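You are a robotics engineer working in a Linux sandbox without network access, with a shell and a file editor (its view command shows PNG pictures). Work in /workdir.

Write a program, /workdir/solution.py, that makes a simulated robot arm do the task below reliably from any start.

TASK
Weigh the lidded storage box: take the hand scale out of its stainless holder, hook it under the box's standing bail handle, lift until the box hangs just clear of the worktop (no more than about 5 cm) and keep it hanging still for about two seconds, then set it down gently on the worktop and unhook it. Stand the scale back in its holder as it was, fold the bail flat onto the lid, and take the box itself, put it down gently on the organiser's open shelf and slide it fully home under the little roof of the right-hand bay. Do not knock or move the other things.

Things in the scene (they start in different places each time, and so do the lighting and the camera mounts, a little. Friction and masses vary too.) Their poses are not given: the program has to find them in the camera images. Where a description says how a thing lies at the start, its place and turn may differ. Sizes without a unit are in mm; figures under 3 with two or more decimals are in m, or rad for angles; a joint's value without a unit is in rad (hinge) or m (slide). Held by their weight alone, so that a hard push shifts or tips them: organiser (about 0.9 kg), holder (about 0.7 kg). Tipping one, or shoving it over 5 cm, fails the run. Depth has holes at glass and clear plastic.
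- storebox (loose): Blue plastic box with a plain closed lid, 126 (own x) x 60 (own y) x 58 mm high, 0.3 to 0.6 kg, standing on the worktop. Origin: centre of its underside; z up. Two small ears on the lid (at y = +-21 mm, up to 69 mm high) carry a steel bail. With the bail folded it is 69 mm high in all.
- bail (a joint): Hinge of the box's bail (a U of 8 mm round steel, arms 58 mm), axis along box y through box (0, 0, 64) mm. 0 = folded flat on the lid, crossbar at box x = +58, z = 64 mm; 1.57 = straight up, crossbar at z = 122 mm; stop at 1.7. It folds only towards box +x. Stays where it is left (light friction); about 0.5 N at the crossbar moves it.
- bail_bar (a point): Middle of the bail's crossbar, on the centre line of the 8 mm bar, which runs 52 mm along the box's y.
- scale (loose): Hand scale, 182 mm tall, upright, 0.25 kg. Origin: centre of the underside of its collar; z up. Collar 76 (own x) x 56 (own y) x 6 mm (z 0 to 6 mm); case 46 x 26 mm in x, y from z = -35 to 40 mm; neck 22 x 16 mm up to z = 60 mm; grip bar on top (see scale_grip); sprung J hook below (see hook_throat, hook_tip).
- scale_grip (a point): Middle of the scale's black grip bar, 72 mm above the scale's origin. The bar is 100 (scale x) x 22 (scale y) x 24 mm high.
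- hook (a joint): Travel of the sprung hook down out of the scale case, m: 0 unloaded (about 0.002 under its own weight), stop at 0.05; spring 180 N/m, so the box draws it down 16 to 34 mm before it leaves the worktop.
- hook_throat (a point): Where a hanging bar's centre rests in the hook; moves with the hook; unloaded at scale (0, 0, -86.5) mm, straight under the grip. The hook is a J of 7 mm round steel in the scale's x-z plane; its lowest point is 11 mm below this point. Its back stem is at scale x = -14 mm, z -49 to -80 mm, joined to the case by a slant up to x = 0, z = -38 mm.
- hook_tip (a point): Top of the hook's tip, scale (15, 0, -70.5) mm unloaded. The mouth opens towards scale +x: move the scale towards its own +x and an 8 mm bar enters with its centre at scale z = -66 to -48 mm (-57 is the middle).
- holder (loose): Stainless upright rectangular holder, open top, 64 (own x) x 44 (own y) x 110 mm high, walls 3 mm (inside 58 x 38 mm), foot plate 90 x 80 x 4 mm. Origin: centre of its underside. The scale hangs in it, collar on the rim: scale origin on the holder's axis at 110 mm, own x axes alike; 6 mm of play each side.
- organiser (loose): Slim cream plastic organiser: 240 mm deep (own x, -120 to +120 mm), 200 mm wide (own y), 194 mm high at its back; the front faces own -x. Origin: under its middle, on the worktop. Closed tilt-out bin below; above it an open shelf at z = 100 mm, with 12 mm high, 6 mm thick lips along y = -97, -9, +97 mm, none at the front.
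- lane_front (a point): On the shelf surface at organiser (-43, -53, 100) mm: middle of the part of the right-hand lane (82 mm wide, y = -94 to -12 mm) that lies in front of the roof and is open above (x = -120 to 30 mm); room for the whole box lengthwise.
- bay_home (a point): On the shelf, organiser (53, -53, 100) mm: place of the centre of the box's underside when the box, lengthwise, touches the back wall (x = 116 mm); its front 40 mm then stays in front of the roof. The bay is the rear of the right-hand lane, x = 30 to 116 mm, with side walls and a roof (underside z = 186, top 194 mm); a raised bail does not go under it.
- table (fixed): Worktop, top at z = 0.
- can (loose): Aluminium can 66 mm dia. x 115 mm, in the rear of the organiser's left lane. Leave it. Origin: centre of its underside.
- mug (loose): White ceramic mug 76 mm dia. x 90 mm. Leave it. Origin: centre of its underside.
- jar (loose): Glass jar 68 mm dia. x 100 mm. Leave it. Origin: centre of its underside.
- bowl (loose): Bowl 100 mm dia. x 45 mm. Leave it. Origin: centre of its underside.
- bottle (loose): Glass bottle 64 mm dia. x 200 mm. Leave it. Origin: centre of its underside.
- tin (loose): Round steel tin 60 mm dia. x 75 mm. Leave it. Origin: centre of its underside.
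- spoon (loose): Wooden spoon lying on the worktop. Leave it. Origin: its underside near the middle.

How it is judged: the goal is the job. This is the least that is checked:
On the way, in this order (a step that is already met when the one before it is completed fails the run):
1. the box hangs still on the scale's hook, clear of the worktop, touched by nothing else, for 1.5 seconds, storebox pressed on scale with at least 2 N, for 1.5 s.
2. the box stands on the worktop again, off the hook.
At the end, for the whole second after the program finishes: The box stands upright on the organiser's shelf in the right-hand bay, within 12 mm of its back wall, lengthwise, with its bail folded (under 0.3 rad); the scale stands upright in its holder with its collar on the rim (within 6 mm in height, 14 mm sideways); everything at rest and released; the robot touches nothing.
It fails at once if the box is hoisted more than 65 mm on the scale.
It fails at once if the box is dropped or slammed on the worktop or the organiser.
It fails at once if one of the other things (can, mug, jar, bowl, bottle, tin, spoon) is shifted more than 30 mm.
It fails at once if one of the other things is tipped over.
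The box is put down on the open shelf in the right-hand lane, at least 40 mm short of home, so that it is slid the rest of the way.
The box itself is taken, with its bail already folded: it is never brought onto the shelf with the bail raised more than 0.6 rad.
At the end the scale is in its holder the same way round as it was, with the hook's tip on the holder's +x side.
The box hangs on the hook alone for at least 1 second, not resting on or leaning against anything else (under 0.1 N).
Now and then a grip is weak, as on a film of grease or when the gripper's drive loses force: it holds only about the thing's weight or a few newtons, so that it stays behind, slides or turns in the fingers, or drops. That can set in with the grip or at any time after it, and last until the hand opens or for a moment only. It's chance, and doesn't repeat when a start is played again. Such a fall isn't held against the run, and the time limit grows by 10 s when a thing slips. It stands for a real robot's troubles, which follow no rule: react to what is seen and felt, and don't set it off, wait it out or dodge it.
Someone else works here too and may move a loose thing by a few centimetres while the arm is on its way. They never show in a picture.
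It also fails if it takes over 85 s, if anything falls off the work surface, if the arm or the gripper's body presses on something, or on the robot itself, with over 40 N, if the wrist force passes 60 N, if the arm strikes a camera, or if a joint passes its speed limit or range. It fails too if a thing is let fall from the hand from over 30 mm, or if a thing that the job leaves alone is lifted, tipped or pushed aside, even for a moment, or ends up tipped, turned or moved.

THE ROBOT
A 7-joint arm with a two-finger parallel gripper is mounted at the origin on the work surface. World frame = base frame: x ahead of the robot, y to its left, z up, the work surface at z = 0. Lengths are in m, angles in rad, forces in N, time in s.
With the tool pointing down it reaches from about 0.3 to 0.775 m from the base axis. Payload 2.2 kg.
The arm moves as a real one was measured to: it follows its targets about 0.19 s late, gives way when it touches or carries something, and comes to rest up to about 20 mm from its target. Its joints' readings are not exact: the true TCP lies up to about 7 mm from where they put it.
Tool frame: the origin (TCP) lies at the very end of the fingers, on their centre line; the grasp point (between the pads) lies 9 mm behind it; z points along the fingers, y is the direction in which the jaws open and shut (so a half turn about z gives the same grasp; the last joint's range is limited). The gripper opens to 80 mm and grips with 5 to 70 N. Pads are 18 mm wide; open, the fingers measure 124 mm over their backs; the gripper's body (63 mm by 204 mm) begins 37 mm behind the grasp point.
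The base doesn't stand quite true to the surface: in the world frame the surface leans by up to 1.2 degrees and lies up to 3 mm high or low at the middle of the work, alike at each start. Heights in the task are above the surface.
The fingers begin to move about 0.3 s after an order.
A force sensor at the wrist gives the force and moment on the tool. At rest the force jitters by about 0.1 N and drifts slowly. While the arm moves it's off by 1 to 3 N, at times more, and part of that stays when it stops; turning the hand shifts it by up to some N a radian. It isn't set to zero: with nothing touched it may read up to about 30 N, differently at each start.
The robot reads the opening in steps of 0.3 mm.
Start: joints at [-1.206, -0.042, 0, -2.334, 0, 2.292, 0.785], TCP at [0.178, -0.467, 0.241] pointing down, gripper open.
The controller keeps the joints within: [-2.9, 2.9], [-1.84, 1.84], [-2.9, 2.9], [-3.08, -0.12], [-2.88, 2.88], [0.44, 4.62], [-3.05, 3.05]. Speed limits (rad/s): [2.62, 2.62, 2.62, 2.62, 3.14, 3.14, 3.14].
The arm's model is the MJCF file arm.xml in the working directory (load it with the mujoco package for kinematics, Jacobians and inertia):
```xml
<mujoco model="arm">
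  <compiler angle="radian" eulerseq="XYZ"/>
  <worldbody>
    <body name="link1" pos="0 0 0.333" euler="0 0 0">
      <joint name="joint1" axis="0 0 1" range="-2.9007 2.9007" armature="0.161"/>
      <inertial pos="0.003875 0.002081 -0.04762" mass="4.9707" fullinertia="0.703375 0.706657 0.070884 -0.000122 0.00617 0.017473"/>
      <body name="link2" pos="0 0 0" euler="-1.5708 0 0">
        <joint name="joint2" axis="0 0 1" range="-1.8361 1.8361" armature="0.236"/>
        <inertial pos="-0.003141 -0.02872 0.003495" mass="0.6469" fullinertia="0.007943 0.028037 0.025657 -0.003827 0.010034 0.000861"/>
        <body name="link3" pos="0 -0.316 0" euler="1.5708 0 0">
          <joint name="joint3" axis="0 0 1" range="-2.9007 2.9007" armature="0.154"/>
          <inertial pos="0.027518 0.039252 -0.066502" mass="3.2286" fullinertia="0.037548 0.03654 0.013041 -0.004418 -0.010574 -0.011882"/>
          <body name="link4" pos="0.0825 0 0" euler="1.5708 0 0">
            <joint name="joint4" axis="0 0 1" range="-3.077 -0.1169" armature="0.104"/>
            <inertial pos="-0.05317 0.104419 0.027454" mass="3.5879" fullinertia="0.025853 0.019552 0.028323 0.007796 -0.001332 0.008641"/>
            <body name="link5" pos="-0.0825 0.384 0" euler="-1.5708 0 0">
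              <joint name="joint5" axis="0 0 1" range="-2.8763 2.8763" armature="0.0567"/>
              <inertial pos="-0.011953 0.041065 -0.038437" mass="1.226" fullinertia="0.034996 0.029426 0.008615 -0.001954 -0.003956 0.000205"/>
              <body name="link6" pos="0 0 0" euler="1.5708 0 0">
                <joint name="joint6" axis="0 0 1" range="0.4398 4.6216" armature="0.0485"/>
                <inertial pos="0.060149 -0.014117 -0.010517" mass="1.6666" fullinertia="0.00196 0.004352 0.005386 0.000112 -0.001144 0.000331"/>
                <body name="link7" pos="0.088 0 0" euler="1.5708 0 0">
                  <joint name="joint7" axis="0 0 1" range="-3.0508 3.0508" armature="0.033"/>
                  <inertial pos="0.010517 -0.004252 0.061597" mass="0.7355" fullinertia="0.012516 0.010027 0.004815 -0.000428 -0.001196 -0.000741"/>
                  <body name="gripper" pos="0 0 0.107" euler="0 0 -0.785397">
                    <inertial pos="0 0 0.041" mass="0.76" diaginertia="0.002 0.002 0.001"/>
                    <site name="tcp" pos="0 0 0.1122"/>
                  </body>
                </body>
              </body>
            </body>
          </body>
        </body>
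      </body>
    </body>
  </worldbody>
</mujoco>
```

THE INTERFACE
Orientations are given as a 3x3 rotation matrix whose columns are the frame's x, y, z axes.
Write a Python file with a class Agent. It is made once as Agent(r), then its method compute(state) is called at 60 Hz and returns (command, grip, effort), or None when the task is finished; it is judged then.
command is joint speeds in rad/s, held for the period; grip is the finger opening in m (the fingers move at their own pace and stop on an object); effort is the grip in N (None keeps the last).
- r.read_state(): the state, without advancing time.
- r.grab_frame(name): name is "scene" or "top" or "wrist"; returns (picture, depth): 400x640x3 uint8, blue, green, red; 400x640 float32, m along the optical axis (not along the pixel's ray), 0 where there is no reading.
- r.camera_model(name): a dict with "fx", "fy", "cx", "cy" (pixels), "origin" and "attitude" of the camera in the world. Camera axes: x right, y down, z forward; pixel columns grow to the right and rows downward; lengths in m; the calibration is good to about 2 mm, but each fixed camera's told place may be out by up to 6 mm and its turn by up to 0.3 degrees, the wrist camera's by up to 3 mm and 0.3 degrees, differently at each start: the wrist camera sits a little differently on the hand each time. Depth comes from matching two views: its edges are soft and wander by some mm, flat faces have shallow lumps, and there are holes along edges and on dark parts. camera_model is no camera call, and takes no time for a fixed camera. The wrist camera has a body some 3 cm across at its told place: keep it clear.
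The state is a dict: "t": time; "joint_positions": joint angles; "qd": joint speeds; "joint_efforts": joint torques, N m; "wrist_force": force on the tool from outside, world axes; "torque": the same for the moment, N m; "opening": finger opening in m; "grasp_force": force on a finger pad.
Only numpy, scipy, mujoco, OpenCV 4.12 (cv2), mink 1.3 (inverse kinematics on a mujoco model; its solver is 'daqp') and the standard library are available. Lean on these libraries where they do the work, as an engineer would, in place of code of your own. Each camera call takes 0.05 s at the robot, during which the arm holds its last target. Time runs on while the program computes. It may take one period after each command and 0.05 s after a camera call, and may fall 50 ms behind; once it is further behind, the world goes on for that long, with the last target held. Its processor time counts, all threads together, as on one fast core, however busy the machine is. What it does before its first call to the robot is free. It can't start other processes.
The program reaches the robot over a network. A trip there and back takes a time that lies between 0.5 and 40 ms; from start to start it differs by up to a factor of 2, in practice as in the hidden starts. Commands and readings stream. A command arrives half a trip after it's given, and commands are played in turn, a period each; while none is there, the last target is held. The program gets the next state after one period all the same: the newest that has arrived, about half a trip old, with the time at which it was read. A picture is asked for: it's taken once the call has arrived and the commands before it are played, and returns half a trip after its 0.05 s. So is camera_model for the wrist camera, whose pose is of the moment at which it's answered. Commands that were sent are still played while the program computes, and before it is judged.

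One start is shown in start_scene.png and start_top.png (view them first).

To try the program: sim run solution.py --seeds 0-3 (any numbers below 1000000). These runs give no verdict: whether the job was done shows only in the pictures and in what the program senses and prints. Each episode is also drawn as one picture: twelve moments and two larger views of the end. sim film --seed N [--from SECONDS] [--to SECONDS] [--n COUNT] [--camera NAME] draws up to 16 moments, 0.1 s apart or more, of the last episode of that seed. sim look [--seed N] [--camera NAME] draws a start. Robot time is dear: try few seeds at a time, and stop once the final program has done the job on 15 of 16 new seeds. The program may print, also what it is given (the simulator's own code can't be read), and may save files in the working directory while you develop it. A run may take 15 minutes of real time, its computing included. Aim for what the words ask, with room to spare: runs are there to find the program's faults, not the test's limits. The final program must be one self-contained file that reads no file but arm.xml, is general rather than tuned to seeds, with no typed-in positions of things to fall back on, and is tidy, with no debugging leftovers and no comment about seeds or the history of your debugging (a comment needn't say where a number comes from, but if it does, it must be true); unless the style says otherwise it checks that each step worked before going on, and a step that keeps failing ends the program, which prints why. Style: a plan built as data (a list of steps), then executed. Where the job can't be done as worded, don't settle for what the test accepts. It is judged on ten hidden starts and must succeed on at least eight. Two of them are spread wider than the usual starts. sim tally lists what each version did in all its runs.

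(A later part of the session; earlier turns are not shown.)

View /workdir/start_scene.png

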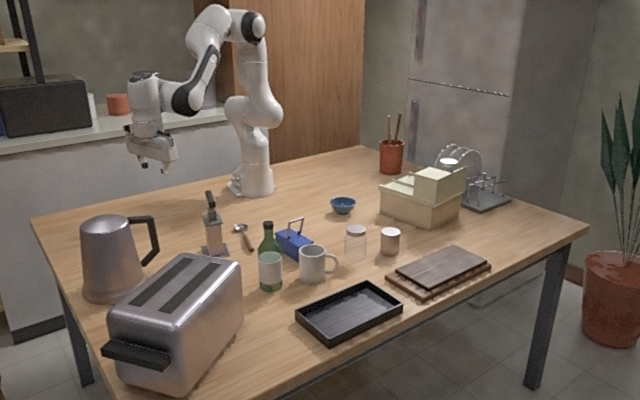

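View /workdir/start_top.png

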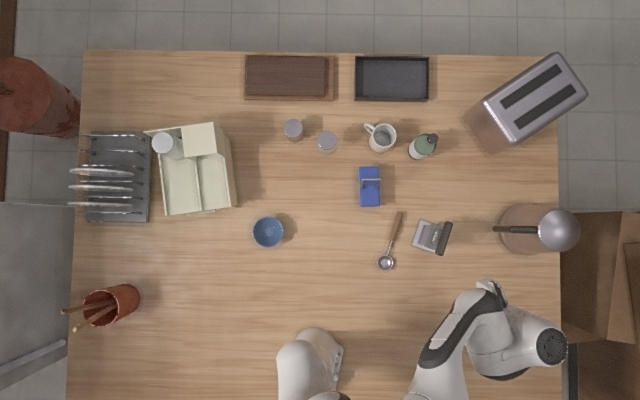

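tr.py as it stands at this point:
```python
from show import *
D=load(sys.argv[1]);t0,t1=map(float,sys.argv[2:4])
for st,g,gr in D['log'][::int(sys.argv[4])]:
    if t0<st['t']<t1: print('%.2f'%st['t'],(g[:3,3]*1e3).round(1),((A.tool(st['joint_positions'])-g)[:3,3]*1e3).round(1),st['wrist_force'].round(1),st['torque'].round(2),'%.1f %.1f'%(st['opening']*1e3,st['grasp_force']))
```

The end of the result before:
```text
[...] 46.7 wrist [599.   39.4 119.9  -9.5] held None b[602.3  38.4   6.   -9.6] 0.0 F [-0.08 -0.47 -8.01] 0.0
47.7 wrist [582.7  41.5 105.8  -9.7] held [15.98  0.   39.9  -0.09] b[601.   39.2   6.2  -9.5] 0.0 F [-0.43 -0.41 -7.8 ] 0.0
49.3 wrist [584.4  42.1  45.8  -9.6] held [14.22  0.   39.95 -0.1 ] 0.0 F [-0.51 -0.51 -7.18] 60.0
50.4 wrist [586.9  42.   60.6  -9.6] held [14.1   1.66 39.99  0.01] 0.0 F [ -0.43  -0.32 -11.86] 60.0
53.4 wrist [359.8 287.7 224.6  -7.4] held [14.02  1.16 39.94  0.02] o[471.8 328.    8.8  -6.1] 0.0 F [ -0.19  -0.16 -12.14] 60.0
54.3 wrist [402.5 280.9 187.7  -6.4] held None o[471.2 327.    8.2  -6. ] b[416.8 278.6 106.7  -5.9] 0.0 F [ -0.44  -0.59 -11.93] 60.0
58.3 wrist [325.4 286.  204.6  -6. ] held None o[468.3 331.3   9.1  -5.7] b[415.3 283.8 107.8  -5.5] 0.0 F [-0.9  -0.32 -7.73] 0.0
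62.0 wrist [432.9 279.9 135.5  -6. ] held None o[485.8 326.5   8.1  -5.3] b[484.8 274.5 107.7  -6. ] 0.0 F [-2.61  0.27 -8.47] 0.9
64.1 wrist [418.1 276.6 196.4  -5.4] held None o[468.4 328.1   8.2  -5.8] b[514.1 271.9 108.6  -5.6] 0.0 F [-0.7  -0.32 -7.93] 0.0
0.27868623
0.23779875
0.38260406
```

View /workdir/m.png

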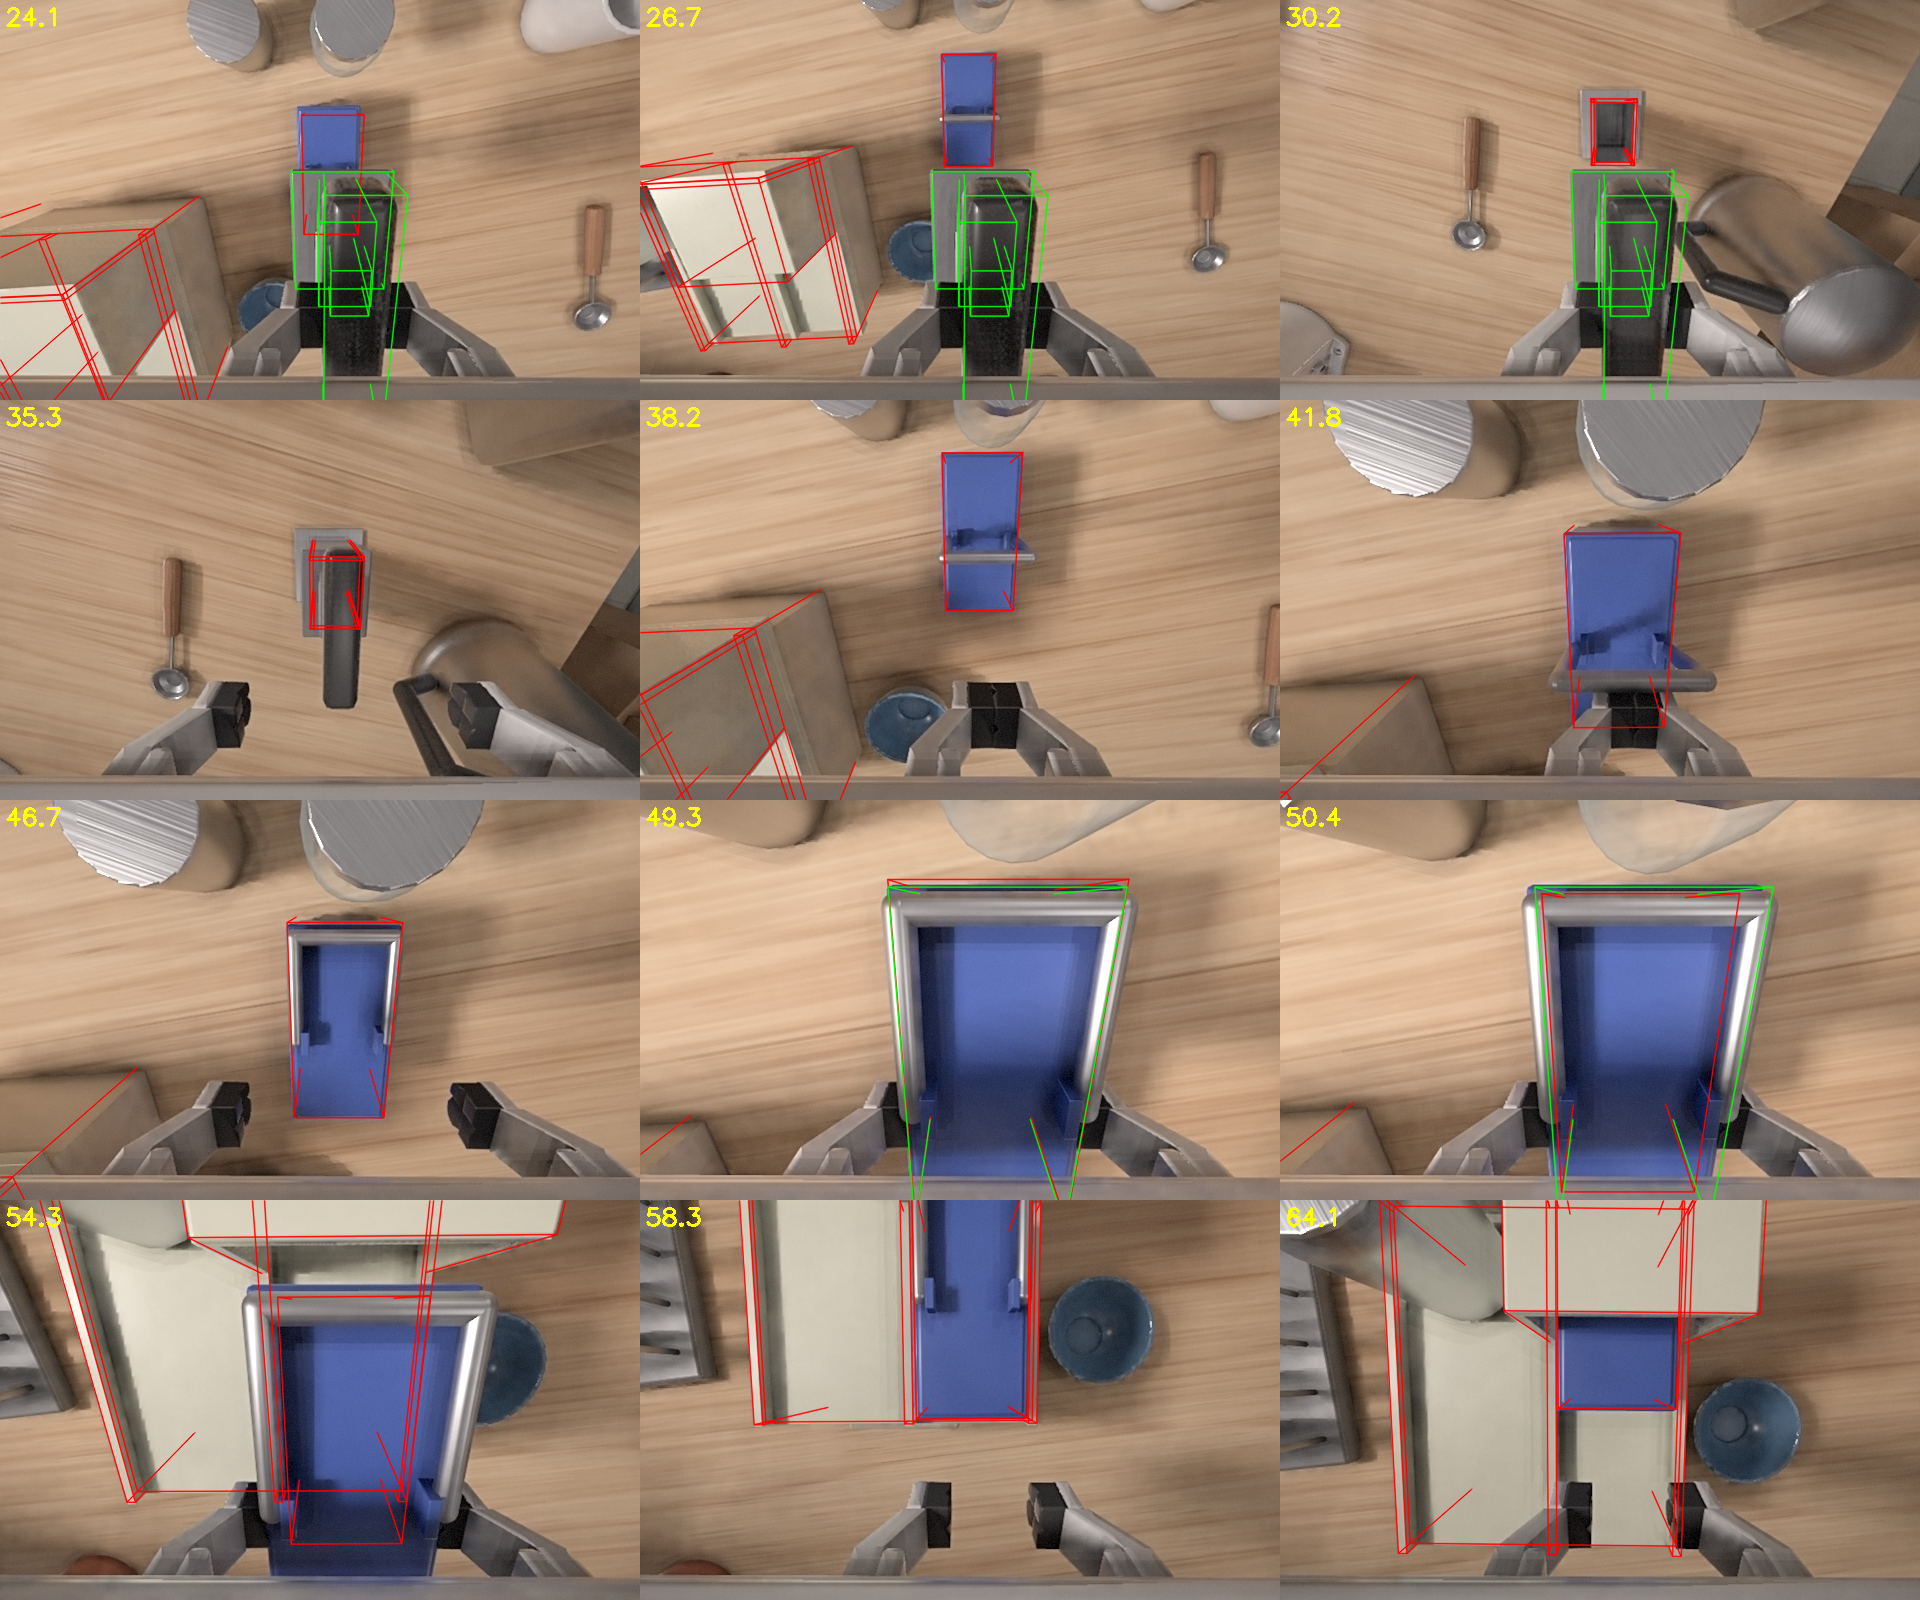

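```bash
cd /workdir; python3 tr.py 214225572 7.3 7.6 1; python3 tr.py 214225518 59 63.2 4;echo; python3 tr.py 214225518 54.3 56.2 5; echo; python3 tr.py 214225518 42 46 6; echo;  python3 tr.py 214225518 31 34.5 6; python3 show.py 214225518 11 25
```

View /workdir/m.png

```text
7.31 [ 524.8 -222.4  194.6] [ 3.8 -2.4 -0.6] [-0.9 -9.  -3.8] [-0.58  0.07  0.24] 21.7 59.8
7.33 [ 524.8 -222.4  194.8] [ 3.8 -2.4 -0.4] [-0.6 -8.9 -3.3] [-0.57  0.07  0.24] 21.7 59.8
7.34 [ 524.8 -222.4  195. ] [ 3.8 -2.4 -0.4] [-1.1 -8.7 -3.6] [-0.56  0.09  0.23] 21.7 59.8
7.36 [ 524.8 -222.4  195.4] [ 3.8 -2.4 -0.6] [-0.7 -8.6 -3.7] [-0.55  0.09  0.23] 21.7 59.8
7.38 [ 524.8 -222.4  195.9] [ 3.8 -2.4 -1. ] [-0.5 -8.8 -3.6] [-0.56  0.1   0.23] 21.7 59.8
7.39 [ 524.7 -222.4  196.7] [ 3.8 -2.3 -1.7] [-0.5 -9.7 -4.3] [-0.79  0.08  0.25] 21.7 45.0
7.41 [ 524.7 -222.4  197.6] [ 3.8 -2.3 -2.5] [-0.3 -9.1 -3.8] [-0.58 -0.    0.19] 21.7 30.7
7.42 [ 524.7 -222.4  198.7] [ 3.7 -2.2 -3.6] [-0.4 -9.1 -4. ] [-0.52  0.01  0.24] 21.7 25.5
7.44 [ 524.7 -222.3  200.1] [ 3.5 -2.1 -5. ] [-0.3 -9.4 -4. ] [-0.63  0.02  0.25] 22.0 23.3
7.46 [ 524.7 -222.3  201.7] [ 3.2 -2.  -6.4] [-0.2 -9.4 -4.5] [-0.59  0.04  0.23] 22.0 22.3
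7.47 [ 524.6 -222.3  203.5] [ 2.9 -1.9 -8. ] [ 0.  -8.9 -4.8] [-0.52  0.04  0.23] 22.0 21.8
7.49 [ 524.6 -222.3  205.5] [ 2.5 -1.7 -9.7] [ 0.4 -8.6 -4.8] [-0.56  0.05  0.23] 22.0 21.6
7.51 [ 524.5 -222.3  207.8] [  2.1  -1.5 -11.4] [-0.1 -8.7 -4.8] [-0.55  0.05  0.22] 22.0 21.4
7.53 [ 524.5 -222.3  210.2] [  1.7  -1.3 -13.1] [-0.8 -9.  -4.7] [-0.53  0.06  0.23] 22.0 21.4
7.54 [ 524.4 -222.3  212.9] [  1.2  -1.1 -14.8] [-0.9 -9.1 -4.7] [-0.54  0.06  0.22] 22.0 21.4
7.56 [ 524.4 -222.2  215.8] [  0.8  -0.9 -16.4] [-0.8 -8.6 -5.4] [-0.52  0.1   0.24] 21.7 60.0
7.58 [ 524.3 -222.2  218.8] [  0.4  -0.7 -18.1] [-0.8 -8.9 -6.1] [-0.53  0.09  0.23] 21.7 60.0
7.59 [ 524.3 -222.2  222. ] [  0.   -0.6 -19.6] [-0.5 -9.3 -5.8] [-0.53  0.1   0.23] 21.7 60.0
59.05 [325.3 292.4 134.1] [1.3 0.2 2.9] [-0.1 -0.2 -8.4] [0.22 0.36 0.01] 29.8 0.0
59.12 [325.3 292.4 134.1] [1.5 0.4 2.3] [-0.3 -0.1 -7.5] [ 0.19  0.37 -0.01] 29.8 0.0
59.18 [325.3 292.4 134.1] [1.4 0.3 2. ] [-0.5 -0.  -7.7] [ 0.18  0.38 -0.01] 29.8 0.0
59.25 [325.3 292.4 134.1] [1.3 0.3 1.7] [-0.5  0.1 -7.4] [ 0.19  0.39 -0.01] 29.8 0.0
59.32 [325.3 292.4 134.1] [1.3 0.2 1.6] [-0.7  0.2 -7.3] [ 0.2   0.39 -0.01] 29.8 0.0
59.38 [325.3 292.4 134.1] [1.2 0.2 1.4] [-0.7 -0.4 -7.2] [ 0.19  0.39 -0.  ] 29.8 0.0
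59.45 [325.3 292.4 134.1] [1.2 0.1 1.3] [-0.5 -0.1 -7.3] [ 0.2   0.39 -0.01] 29.8 0.0
59.52 [325.3 292.4 134.1] [1.1 0.1 1.2] [-0.5 -0.2 -7.5] [ 0.2   0.39 -0.01] 29.8 0.0
59.58 [325.3 292.4 134.1] [ 1.  -0.   1.1] [-0.5 -0.4 -7.1] [0.2  0.39 0.  ] 29.8 0.0
59.65 [327.4 292.2 134.2] [-1.2  0.1  0.9] [-0.6 -0.5 -7.4] [ 0.19  0.39 -0.  ] 29.8 0.0
59.72 [333.1 291.6 134.3] [-6.9  0.6  0.6] [-1.3 -0.  -6.9] [ 0.24  0.41 -0.  ] 29.8 0.0
59.78 [338.9 291.  134.4] [-11.2   0.7  -0.2] [-1.6 -0.3 -7.6] [ 0.2   0.51 -0.01] 29.8 0.0
59.85 [341.2 290.8 134.4] [-8.8  0.3 -1.1] [-1.1 -1.  -7. ] [ 0.19  0.37 -0.01] 29.8 0.0
59.92 [341.2 290.8 134.4] [-4.4 -0.  -1.5] [ 0.6 -0.8 -7.5] [ 0.18  0.26 -0.01] 29.8 0.0
59.98 [341.4 290.8 134.4] [-3.   0.  -1.5] [-0.2 -0.3 -7.6] [ 0.21  0.35 -0.01] 29.8 0.0
60.05 [341.8 290.7 134.4] [-3.2  0.1 -1.4] [-1.   0.1 -7.5] [ 0.21  0.39 -0.  ] 29.8 0.0
60.12 [342.8 290.6 134.4] [-3.5 -0.1 -1.2] [-1.  -0.1 -7.5] [ 0.21  0.4  -0.01] 29.8 0.0
60.18 [344.3 290.4 134.5] [-3.7 -0.1 -0.6] [-1.1 -0.1 -7.7] [ 0.21  0.4  -0.01] 29.8 0.0
60.25 [346.6 290.2 134.5] [-3.7 -0.1  0.1] [-3.3  0.2 -8.1] [0.33 1.01 0.  ] 29.8 1.5
60.32 [349.5 289.8 134.5] [-5.1 -0.1 -0.1] [-4.3 -0.4 -6.5] [ 0.25  0.97 -0.  ] 29.8 1.6
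60.38 [353.2 289.4 134.6] [-7.5  0.5 -0.3] [-5.1 -0.5 -4.7] [ 0.14  1.11 -0.05] 29.8 2.1
60.45 [357.5 288.9 134.7] [-10.3   1.3  -0.3] [-4.2  0.1 -5.6] [ 0.19  1.07 -0.05] 29.8 1.8
60.52 [362.4 288.3 134.7] [-12.4   1.9  -0.2] [-4.6  0.6 -6.9] [ 0.25  1.05 -0.03] 29.8 1.6
60.58 [367.8 287.6 134.8] [-13.3   1.9  -0.2] [-3.9 -0.2 -7.6] [ 0.27  1.03 -0.02] 29.8 1.5
60.65 [373.6 286.9 134.9] [-12.9   1.6  -0.3] [-3.1  0.5 -6.4] [ 0.28  0.99 -0.  ] 29.8 1.5
60.72 [379.7 286.2 135. ] [-11.8   1.1  -0.3] [-3.8  0.8 -7. ] [0.28 0.96 0.  ] 29.8 1.5
60.78 [386.  285.4 135.1] [-10.6   0.7  -0.4] [-3.5 -1.  -6.5] [0.28 0.93 0.01] 29.8 1.5
60.85 [392.3 284.6 135.2] [-10.1   0.6  -0.5] [-3.5  0.  -6.5] [ 0.26  0.92 -0.  ] 29.8 1.6
60.92 [398.5 283.9 135.3] [-10.3   0.8  -0.5] [-4.  -0.  -5.9] [ 0.25  0.92 -0.02] 29.8 1.5
60.98 [404.5 283.2 135.4] [-11.    1.1  -0.5] [-4.   0.3 -7.2] [ 0.24  0.92 -0.01] 29.8 1.4
61.05 [410.1 282.5 135.5] [-11.8   1.4  -0.5] [-3.6 -0.  -7.7] [ 0.25  0.92 -0.01] 29.8 1.3
61.12 [415.3 281.9 135.6] [-11.8   1.4  -0.5] [-3.  -0.5 -7.5] [ 0.25  0.92 -0.01] 29.8 1.2
61.18 [419.9 281.3 135.6] [-10.9   1.1  -0.5] [-2.9 -0.2 -7.7] [ 0.25  0.9  -0.  ] 29.8 1.2
61.25 [423.9 280.8 135.7] [-8.9  0.8 -0.5] [-3.   0.5 -7.7] [0.25 0.89 0.  ] 29.8 1.2
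61.32 [427.2 280.4 135.8] [-6.5  0.6 -0.6] [-2.9  0.4 -8.1] [0.23 0.88 0.  ] 29.8 1.3
61.38 [429.8 280.1 135.8] [-4.2  0.6 -0.6] [-4.  -0.4 -6.8] [ 0.21  0.85 -0.01] 29.8 1.3
61.45 [431.7 279.9 135.8] [-2.6  0.7 -0.6] [-3.  -0.6 -7.2] [ 0.2   0.86 -0.01] 29.8 1.4
61.52 [432.9 279.7 135.8] [-1.8  0.9 -0.6] [-2.8 -0.6 -6.9] [ 0.19  0.86 -0.02] 29.8 1.3
61.58 [433.6 279.7 135.9] [-1.6  1.  -0.6] [-3.1 -0.2 -7.4] [ 0.2   0.88 -0.02] 29.8 1.3
61.65 [433.9 279.6 135.9] [-1.8  1.  -0.5] [-3.4 -0.2 -7.3] [ 0.24  0.91 -0.01] 29.8 1.3
61.72 [434.  279.6 135.9] [-1.8  1.  -0.5] [-3.6 -0.  -7.3] [ 0.21  0.93 -0.02] 29.8 1.3
61.78 [434.  279.6 135.9] [-1.7  0.9 -0.5] [-3.3  0.1 -7.7] [ 0.25  0.87 -0.01] 29.8 1.2
61.85 [434.  279.6 135.9] [-1.5  0.7 -0.4] [-3.1  0.3 -7.8] [0.3  0.84 0.01] 29.8 1.1
61.92 [434.  279.6 135.9] [-1.4  0.5 -0.4] [-3.   0.4 -8.1] [0.29 0.82 0.01] 29.8 1.0
62.16 [434.8 279.5 135.9] [-1.7 -0.  -0.4] [-2.4  0.2 -8.5] [0.29 0.81 0.03] 29.8 0.9
62.23 [435.6 279.5 135.9] [-2.3  0.  -0.4] [-3.4  0.5 -8.7] [0.31 0.94 0.04] 29.8 1.1
62.29 [436.4 279.4 135.9] [-1.8  0.1 -0.4] [-3.1 -0.2 -8.6] [0.24 0.88 0.  ] 29.8 1.1
62.36 [437.2 279.3 135.9] [-0.9  0.2 -0.5] [-2.9 -0.  -8. ] [ 0.21  0.87 -0.01] 29.8 1.2
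62.42 [437.9 279.3 135.9] [-0.1  0.4 -0.5] [-2.8 -0.4 -7.8] [ 0.21  0.86 -0.01] 29.8 1.2
62.49 [438.7 279.2 135.9] [ 0.3  0.6 -0.5] [-2.5 -0.2 -7.9] [ 0.21  0.85 -0.01] 29.8 1.1
62.56 [439.5 279.1 136. ] [ 0.1  0.5 -0.5] [-3.2  0.3 -7.7] [0.29 0.86 0.01] 29.8 1.2
62.62 [440.3 279.  136. ] [-0.7  0.5 -0.5] [-2.8  0.1 -7.8] [0.3  0.84 0.02] 29.8 1.1
62.69 [441.1 279.  136. ] [-1.4  0.6 -0.5] [-3.1  0.2 -7.8] [0.31 0.89 0.02] 29.8 1.2
62.76 [441.9 278.9 136. ] [-2.1  0.6 -0.5] [-2.8  0.2 -8.3] [0.28 0.87 0.  ] 29.8 1.0
62.83 [442.7 278.8 136. ] [-2.3  0.4 -0.4] [-2.5  0.  -8.9] [0.27 0.86 0.01] 29.8 1.0
62.89 [443.5 278.7 136. ] [-2.  -0.1 -0.4] [-5.4  0.8 -8.3] [0.42 1.56 0.04] 29.8 2.9
62.96 [444.3 278.7 136. ] [-2.6 -0.  -0.7] [-6.7  0.8 -6.1] [0.33 1.61 0.01] 29.8 3.2
63.02 [445.1 278.6 136.1] [-3.4  0.  -0.6] [-6.9  0.8 -6.8] [0.35 1.64 0.01] 29.8 3.2
63.09 [440.8 278.7 135.4] [ 1.  -0.1  0.1] [-7.4  0.7 -6.7] [0.37 1.77 0.02] 29.8 3.5
63.16 [436.  279.1 135.3] [ 5.7 -0.5  0.1] [-6.5 -0.4 -6.5] [ 0.17  1.54 -0.03] 29.8 3.0

54.42 [401.5 281.2 186.5] [ 1.  -0.3  1.1] [ -0.4  -0.3 -11.8] [ 0.14  0.07 -0.01] 59.7 60.0
54.51 [401.5 281.2 185.1] [ 1.  -0.3  2.5] [ -0.2  -0.4 -11.7] [ 0.13  0.07 -0.01] 59.7 60.0
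54.59 [401.5 281.2 181.7] [ 1.  -0.3  5.3] [ -0.6  -0.9 -11.2] [ 0.14  0.09 -0.01] 59.7 60.0
54.67 [401.5 281.1 176.4] [ 1.2 -0.1  7.7] [  0.2  -0.4 -11.1] [ 0.17  0.07 -0.01] 59.7 60.0
54.76 [401.5 281.  169.8] [ 1.1 -0.2  8.8] [ -0.6  -0.2 -11.4] [ 0.18  0.07 -0.01] 59.7 60.0
54.84 [401.5 280.9 163.1] [ 0.6 -0.6  8.4] [ -0.6  -0.5 -11.2] [0.17 0.1  0.  ] 59.7 60.0
54.92 [401.5 280.8 157.2] [ 0.  -1.   7.3] [ -1.   -0.5 -12.7] [0.16 0.11 0.  ] 59.7 60.0
55.01 [401.5 280.8 152.9] [ 0.1 -0.9  5.8] [ -0.6  -0.7 -12.4] [ 0.16  0.11 -0.01] 59.7 60.0
55.09 [401.5 280.7 150.7] [ 0.8 -0.3  4.2] [ -0.7  -0.7 -12.6] [ 0.17  0.09 -0.01] 59.7 60.0
55.17 [401.5 280.7 150.2] [1.4 0.2 2.5] [ -0.5  -0.5 -12.1] [ 0.18  0.07 -0.01] 59.7 60.0
55.26 [401.5 280.7 150.2] [1.5 0.2 1.5] [ -0.5  -0.2 -11.9] [ 0.16  0.1  -0.01] 59.7 60.0
55.34 [401.5 280.7 150.2] [1.4 0.2 1.3] [ -0.4  -0.3 -11.5] [ 0.16  0.09 -0.01] 59.7 60.0
55.42 [401.5 280.7 150.2] [1.4 0.2 1.3] [ -0.4  -0.1 -11.6] [ 0.16  0.09 -0.01] 59.7 60.0
55.51 [401.5 280.7 150.2] [1.3 0.3 1.3] [ -0.4  -0.2 -11.7] [ 0.16  0.09 -0.01] 59.7 60.0
55.59 [401.5 280.7 150.2] [1.1 0.4 1.2] [ -0.3  -0.2 -12. ] [ 0.17  0.09 -0.  ] 59.7 60.0
55.67 [401.6 280.7 149.4] [0.8 0.4 1.7] [ -0.5  -0.1 -12. ] [ 0.16  0.1  -0.  ] 59.7 60.0
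55.76 [401.6 280.7 148.2] [0.5 0.3 2.5] [  0.3   0.5 -10.7] [ 0.27 -0.04  0.01] 59.7 60.0
55.84 [401.6 280.7 146.9] [-0.  -0.1  2.1] [  0.    0.4 -10.9] [0.17 0.06 0.01] 59.7 60.0
55.92 [401.7 280.8 145.7] [-0.5 -0.5  1.2] [ -1.1   0.1 -11.8] [ 0.15  0.12 -0.01] 59.7 60.0
56.01 [401.7 280.8 144.4] [-0.2 -0.2  2. ] [ -1.4  -0.7 -10.7] [ 0.12  0.16 -0.04] 59.7 60.0
56.09 [401.7 280.8 143.2] [0.1 0.1 3.2] [-2.3 -2.  -7.8] [-0.19  0.46 -0.  ] 59.7 60.0
56.17 [401.9 280.9 146.3] [0.1 0.1 0. ] [-2.3 -2.4 -6.6] [-0.53  0.38 -0.13] 60.0 20.0

42.03 [612.2  36.5 112.2] [-6.   1.1  3. ] [-1.1 -0.4 -7.6] [ 0.14  0.11 -0.  ] 0.3 0.1
42.13 [617.2  35.7 109. ] [-5.3  0.7  3.9] [-1.  -0.2 -7.5] [0.2  0.05 0.01] 0.3 0.1
42.23 [622.8  34.7 105. ] [-5.9  0.5  4.7] [-0.6 -0.3 -7.1] [ 0.18  0.07 -0.  ] 0.3 0.1
42.33 [627.8  33.9 100.2] [-5.7  0.4  5.5] [-0.5 -0.7 -6.4] [0.15 0.06 0.  ] 0.3 0.1
42.43 [631.8  33.2  95.9] [-4.9  0.4  5. ] [-0.2 -0.6 -7.4] [0.16 0.03 0.  ] 0.3 0.1
42.53 [633.2  33.   94.3] [-2.6  0.3  2.1] [-0.2 -0.4 -7.7] [ 0.13  0.04 -0.01] 0.3 0.1
42.63 [633.1  33.   95.3] [-0.9  0.1 -0.8] [-0.6 -1.  -8. ] [0.1  0.11 0.  ] 0.3 0.3
42.73 [632.1  33.2 103.8] [ 0.3 -0.1 -9.2] [-1.3 -0.5 -8.7] [0.14 0.17 0.  ] 0.3 0.2
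42.83 [630.5  33.4 117. ] [  2.1  -0.1 -17.5] [-1.7 -0.3 -9.8] [ 0.2   0.3  -0.01] 0.3 0.6
42.93 [629.6  33.5 124.6] [  3.3   0.1 -13.3] [ 0.2 -1.  -7.7] [ 0.17 -0.01 -0.  ] 0.3 0.0
43.03 [629.6  33.5 125.2] [ 3.5  0.1 -3.7] [-0.1 -0.8 -6.1] [ 0.16 -0.01  0.  ] 0.3 0.0
43.13 [632.1  33.1 125.3] [ 0.7  0.5 -1. ] [-0.7 -0.4 -7.3] [ 0.15  0.04 -0.  ] 0.3 0.0
43.23 [638.7  32.  125.5] [-5.4  1.4 -0.7] [-0.4 -0.2 -8.1] [ 0.18  0.05 -0.  ] 0.3 0.0
43.33 [645.7  30.8 125.6] [-9.5  1.2  0.5] [-0.9  0.1 -7.8] [ 0.17  0.05 -0.  ] 0.3 0.0
43.43 [649.2  30.3 124.2] [-7.8  0.1  4.1] [ 0.2  0.2 -7.8] [ 0.15 -0.   -0.01] 0.3 0.0
43.53 [650.   30.1 118.4] [-3.7 -0.6 10.2] [ 0.1 -0.6 -5.9] [ 0.15 -0.1   0.  ] 0.3 0.0
43.63 [651.1  30.  108.5] [-2.8 -0.3 13.9] [ 0.  -0.3 -6.3] [0.16 0.03 0.  ] 0.3 0.0
43.73 [652.3  29.8  97.1] [-1.6  0.1 13.2] [-0.2  0.1 -7.2] [ 0.16 -0.    0.  ] 0.3 0.0
43.83 [653.4  29.6  87.5] [-0.2  0.3  9.1] [ 0.7 -0.  -8. ] [ 0.15 -0.09 -0.01] 0.3 0.2
43.93 [653.9  29.5  82.1] [-0.7  0.3  4. ] [ 0.8 -0.9 -8.8] [ 0.17 -0.05 -0.01] 0.3 0.1
44.03 [654.1  29.5  80.9] [-1.8  0.3  1.3] [-0.4 -0.7 -8.3] [ 0.15  0.01 -0.01] 0.3 0.1
44.13 [654.1  29.5  80.9] [-0.9  0.3  2.1] [ 0.1 -0.8 -7.7] [ 0.16 -0.02 -0.  ] 0.3 0.0
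44.23 [654.1  29.5  80.9] [-0.6  0.4  2.4] [-0.3 -0.5 -8.2] [ 0.17 -0.01 -0.01] 0.3 0.0
44.33 [654.1  29.5  80.9] [-0.7  0.3  2.1] [-0.3 -0.4 -7.9] [ 0.16  0.01 -0.  ] 0.3 0.0
44.43 [654.1  29.5  80.9] [-0.8  0.2  1.6] [-0.5 -0.4 -7.8] [ 0.16  0.   -0.01] 0.3 0.0
44.53 [654.1  29.5  80.9] [-1.   0.1  1.1] [-0.5 -0.6 -7.5] [ 0.17 -0.03 -0.  ] 0.3 0.1
44.63 [654.1  29.5  78.9] [-1.   0.1  3. ] [-0.4 -0.3 -7.6] [ 0.17  0.02 -0.  ] 0.3 0.1
44.73 [654.2  29.5  76.9] [0.3 0.1 3.8] [-0.4 -0.  -7.1] [ 0.16  0.01 -0.  ] 0.3 0.1
44.83 [654.2  29.5  74.9] [0.8 0.1 2.5] [-0.5 -0.4 -7.4] [ 0.15 -0.04 -0.01] 0.3 0.1
44.93 [654.3  29.5  72.9] [-0.   0.1  0.7] [-1.3 -0.9 -1.3] [0.16 0.05 0.01] 0.3 4.3
45.03 [654.6  29.6  75.1] [ 0.5 -0.  -1.1] [-1.2 -0.7 -5.8] [0.14 0.14 0.01] 0.3 0.7
45.13 [654.6  29.6  84.8] [  0.7  -0.  -10.4] [-0.2 -0.2 -8.3] [ 0.15  0.02 -0.01] 0.3 0.0
45.23 [654.6  29.6 101. ] [  2.3   0.1 -20.3] [-1.7 -1.  -8.8] [ 0.16 -0.   -0.01] 0.3 0.0
45.33 [654.4  29.6 115.1] [  3.    0.  -20.6] [-1.4 -0.1 -8.3] [ 0.16 -0.01 -0.  ] 2.7 0.0
45.43 [648.6  30.5 120.6] [  7.8  -1.  -10.9] [-0.4 -0.2 -6.5] [ 0.15 -0.04  0.  ] 11.2 0.0
45.53 [634.1  32.9 120.7] [17.3 -3.1 -2.6] [ 1.5 -1.4 -6.7] [ 0.15 -0.25 -0.01] 21.0 0.0
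45.63 [616.   35.9 120.7] [20.4 -4.7 -1. ] [-0.3 -1.6 -7.9] [ 0.13 -0.05  0.  ] 31.2 0.0
45.73 [602.6  38.1 120.7] [16.3 -4.5  0. ] [-0.8 -1.  -8.2] [ 0.13  0.07 -0.01] 41.0 0.0
45.83 [598.2  38.8 120.7] [ 7.2 -2.2  0.1] [-2.8 -0.1 -7.5] [ 0.17  0.15 -0.  ] 51.2 0.0
45.93 [598.2  38.8 120.7] [ 1.7 -0.1 -0.6] [-1.4 -0.  -7.8] [ 0.18  0.12 -0.01] 61.0 0.0

31.07 [ 481.9 -456.1  297.6] [-7.2 -1.  -0.8] [ -2.   -0.1 -10.6] [ 0.13  0.23 -0.  ] 21.7 59.9
31.17 [ 491.4 -454.8  297.3] [-11.1  -1.2  -0.1] [ -2.   -0.6 -10.3] [ 0.13  0.24 -0.02] 21.7 59.9
31.27 [ 493.5 -454.6  293. ] [-2.5  0.2  4.8] [  1.2   0.3 -10.3] [ 0.18 -0.09 -0.02] 21.7 59.9
31.37 [ 493.7 -454.8  279.4] [ 1.   1.5 15.3] [-0.3  0.5 -8.1] [ 0.23  0.04 -0.01] 21.7 59.9
31.47 [ 494.  -455.1  259.2] [ 0.6  1.1 23.5] [-0.9 -0.3 -8.6] [ 0.15  0.09 -0.02] 21.7 59.9
31.57 [ 494.3 -455.5  239.2] [ 0.7 -0.1 22.8] [-1.3 -1.2 -9.9] [ 0.11  0.07 -0.02] 21.7 59.9
31.67 [ 494.4 -455.7  226.2] [ 0.3 -0.4 14. ] [ -0.   -0.9 -10.9] [ 0.1   0.07 -0.02] 21.7 59.9
31.77 [ 494.5 -455.7  222.4] [-0.6  0.4  3.5] [ -0.6  -0.5 -12.7] [ 0.16  0.09 -0.01] 21.7 59.9
31.87 [ 494.5 -455.7  222.4] [-0.7  0.6  0.8] [ -1.    0.3 -10.3] [ 0.19  0.13 -0.02] 21.7 59.9
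31.97 [ 494.5 -455.7  222.4] [ 0.2 -0.   1.5] [ -1.2   0.1 -10.5] [ 0.11  0.06 -0.02] 21.7 59.9
32.07 [ 494.5 -455.7  221. ] [0.3 0.2 2.9] [ -1.    0.  -10.4] [ 0.14  0.08 -0.02] 21.7 59.9
32.17 [ 494.6 -455.8  216.5] [ 0.7 -0.1  6.8] [-1.   0.6 -9.3] [ 0.15  0.08 -0.01] 21.7 59.9
32.27 [ 494.7 -455.9  208.7] [ 1.  -0.4 10.1] [-0.3 -0.1 -9. ] [ 0.13  0.06 -0.02] 21.7 59.9
32.37 [ 494.8 -456.1  198.9] [ 0.1  0.2 11. ] [-0.3  0.5 -9.3] [ 0.14  0.08 -0.01] 21.7 59.9
32.47 [ 494.9 -456.2  189.3] [-0.7  1.  10.2] [ -1.3   0.2 -10.3] [ 0.17  0.1  -0.02] 21.7 59.9
32.57 [ 495.  -456.3  181.7] [-0.2  0.4  8.5] [ -0.9  -0.  -10.5] [ 0.16  0.09 -0.01] 21.7 59.9
32.67 [ 495.1 -456.4  177.5] [ 1.1 -0.7  5.8] [ -0.8  -0.2 -10.6] [ 0.12  0.05 -0.01] 21.7 59.9
32.77 [ 495.1 -456.4  176.4] [ 1.1 -0.6  2.5] [ -0.7  -0.1 -10.5] [ 0.12  0.05 -0.02] 21.7 59.9
32.87 [ 495.1 -456.4  176.4] [0.5 0.  1.3] [ -1.    0.1 -10.5] [ 0.17  0.11 -0.01] 21.7 59.9
32.97 [ 495.1 -456.4  175.6] [0.5 0.1 2. ] [ -0.8   0.1 -10.2] [ 0.13  0.07 -0.01] 21.7 59.9
33.07 [ 495.1 -456.5  174.1] [0.3 0.1 3. ] [ -2.1   0.6 -10.5] [ 0.33  0.3  -0.  ] 21.7 59.9
33.17 [ 495.2 -456.5  172.6] [-0.2  0.5  2.2] [ -1.   -0.1 -10. ] [ 0.14  0.08 -0.01] 21.7 59.9
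33.27 [ 495.2 -456.5  171.1] [-0.1  0.6  2. ] [-1.1 -0.  -8.4] [ 0.18  0.14 -0.02] 21.7 59.9
33.37 [ 495.2 -456.   173.2] [ 0.3 -0.2 -0.1] [-1.9  1.9 -5.2] [ 0.66  0.35 -0.03] 22.0 20.0
33.47 [ 495.2 -456.   173.2] [ 0.4 -0.2 -0.1] [-1.2  0.1 -8.6] [ 0.17  0.16 -0.02] 22.0 20.0
33.57 [ 495.2 -456.   173.2] [ 0.4 -0.2 -0.1] [-1.4  0.3 -8.5] [ 0.21  0.16 -0.02] 22.0 20.0
33.67 [ 495.2 -456.   173.2] [ 0.4 -0.2 -0.1] [-1.   0.  -7.5] [ 0.14  0.06 -0.01] 24.1 0.0
33.77 [ 495.2 -456.   173.2] [ 0.3 -0.2 -0.1] [-0.9  0.1 -7.5] [ 0.15  0.07 -0.01] 32.9 0.0
33.87 [ 495.2 -456.   173.2] [ 0.3 -0.3 -0.1] [-0.9  0.  -7.6] [ 0.14  0.08 -0.01] 42.7 0.0
33.97 [ 495.2 -456.   173.2] [ 0.3 -0.3 -0.1] [-0.9 -0.1 -7.7] [ 0.14  0.07 -0.01] 52.5 0.0
34.07 [ 495.2 -456.   173.2] [ 0.3 -0.3 -0.1] [-1.1 -0.1 -7.4] [ 0.15  0.08 -0.01] 62.4 0.0
34.17 [ 495.2 -456.   173.2] [ 0.3 -0.3 -0.1] [-1.1 -0.4 -7.6] [ 0.15  0.08 -0.01] 72.5 0.0
34.27 [ 495.2 -456.   173.2] [ 0.3 -0.3 -0.1] [-0.9 -0.1 -7.7] [ 0.14  0.08 -0.02] 79.0 0.0
34.37 [ 495.2 -456.   175.3] [ 0.3 -0.3 -2.2] [-0.8 -0.  -7.7] [ 0.15  0.08 -0.01] 80.0 0.0
34.47 [ 495.1 -455.9  186.1] [  0.7  -0.6 -11.6] [-0.8 -0.1 -9.4] [ 0.16  0.08 -0.01] 80.0 0.0
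11.2 wrist [519.   62.7 315.1 -14.6] held [-0.07  0.41 60.45  0.14] b[578.7  44.4   6.5 -11.3] 1.4 F [ -0.2   -0.41 -10.  ] 59.9
12.5 wrist [517.8  56.6 309.1 -11.5] held [-0.08  0.44 60.45  0.15] b[578.1  43.9   6.5 -11.2] 1.41 F [ -0.16  -0.84 -10.21] 59.9
14.0 wrist [541.   51.1 246.5 -11. ] held [-0.1   0.59 60.46  0.11] b[577.8  44.5   6.  -10.4] 1.42 F [ -0.13  -0.7  -10.52] 59.9
16.7 wrist [572.1  45.4 284.4 -10.4] held [-0.04  0.5  60.49  0.07] 1.42 F [ -0.25  -0.14 -11.59] 59.9
17.4 wrist [571.3  45.3 302.6 -10.4] held [-0.12  0.34 60.51  0.13] 1.42 F [ -0.42  -0.29 -14.3 ] 59.9
18.1 wrist [571.1  45.8 326.1 -10.3] held [-0.06  0.38 60.49  0.16] 1.42 F [ -0.03  -0.33 -14.31] 59.9
18.5 wrist [571.   45.5 326.  -10.4] held [-0.18  0.37 60.51  0.24] 1.42 F [ -0.28  -0.08 -14.42] 59.9
18.8 wrist [571.1  45.5 326.1 -10.4] held [-0.15  0.39 60.48  0.13] 1.42 F [ -0.05  -0.35 -14.1 ] 59.9
19.1 wrist [571.2  45.4 326.4 -10.4] held [-0.25  0.31 60.46  0.25] 1.42 F [ -0.38  -0.3  -14.17] 59.9
19.5 wrist [571.5  45.4 326.7 -10.4] held [-0.11  0.51 60.48  0.23] 1.42 F [ -0.06  -0.22 -14.13] 59.9
19.8 wrist [571.5  45.4 326.7 -10.4] held [-0.15  0.44 60.47  0.19] 1.42 F [ -0.37  -0.19 -14.34] 59.9
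20.1 wrist [571.6  45.4 326.8 -10.4] held [ 0.03  0.32 60.54  0.12] 1.42 F [ -0.25  -0.21 -14.48] 59.9
20.4 wrist [571.7  45.4 326.8 -10.4] held [-0.23  0.39 60.46  0.23] 1.42 F [ -0.42  -0.3  -14.39] 59.9
20.7 wrist [572.   45.4 326.4 -10.4] held [-0.16  0.4  60.47  0.24] 1.42 F [ -0.47  -0.37 -14.73] 59.9
21.1 wrist [572.   45.4 326.5 -10.4] held [-0.05  0.46 60.5   0.14] 1.42 F [ -0.27  -0.11 -14.27] 59.9
21.4 wrist [572.1  45.4 326.4 -10.4] held [-0.17  0.41 60.46  0.25] 1.42 F [ -0.46  -0.27 -14.6 ] 59.9
24.1 wrist [572.2  45.1 247.5 -10.4] held [-0.11  0.32 60.46  0.22] 1.42 F [-0.25 -0.58 -9.81] 59.9
```

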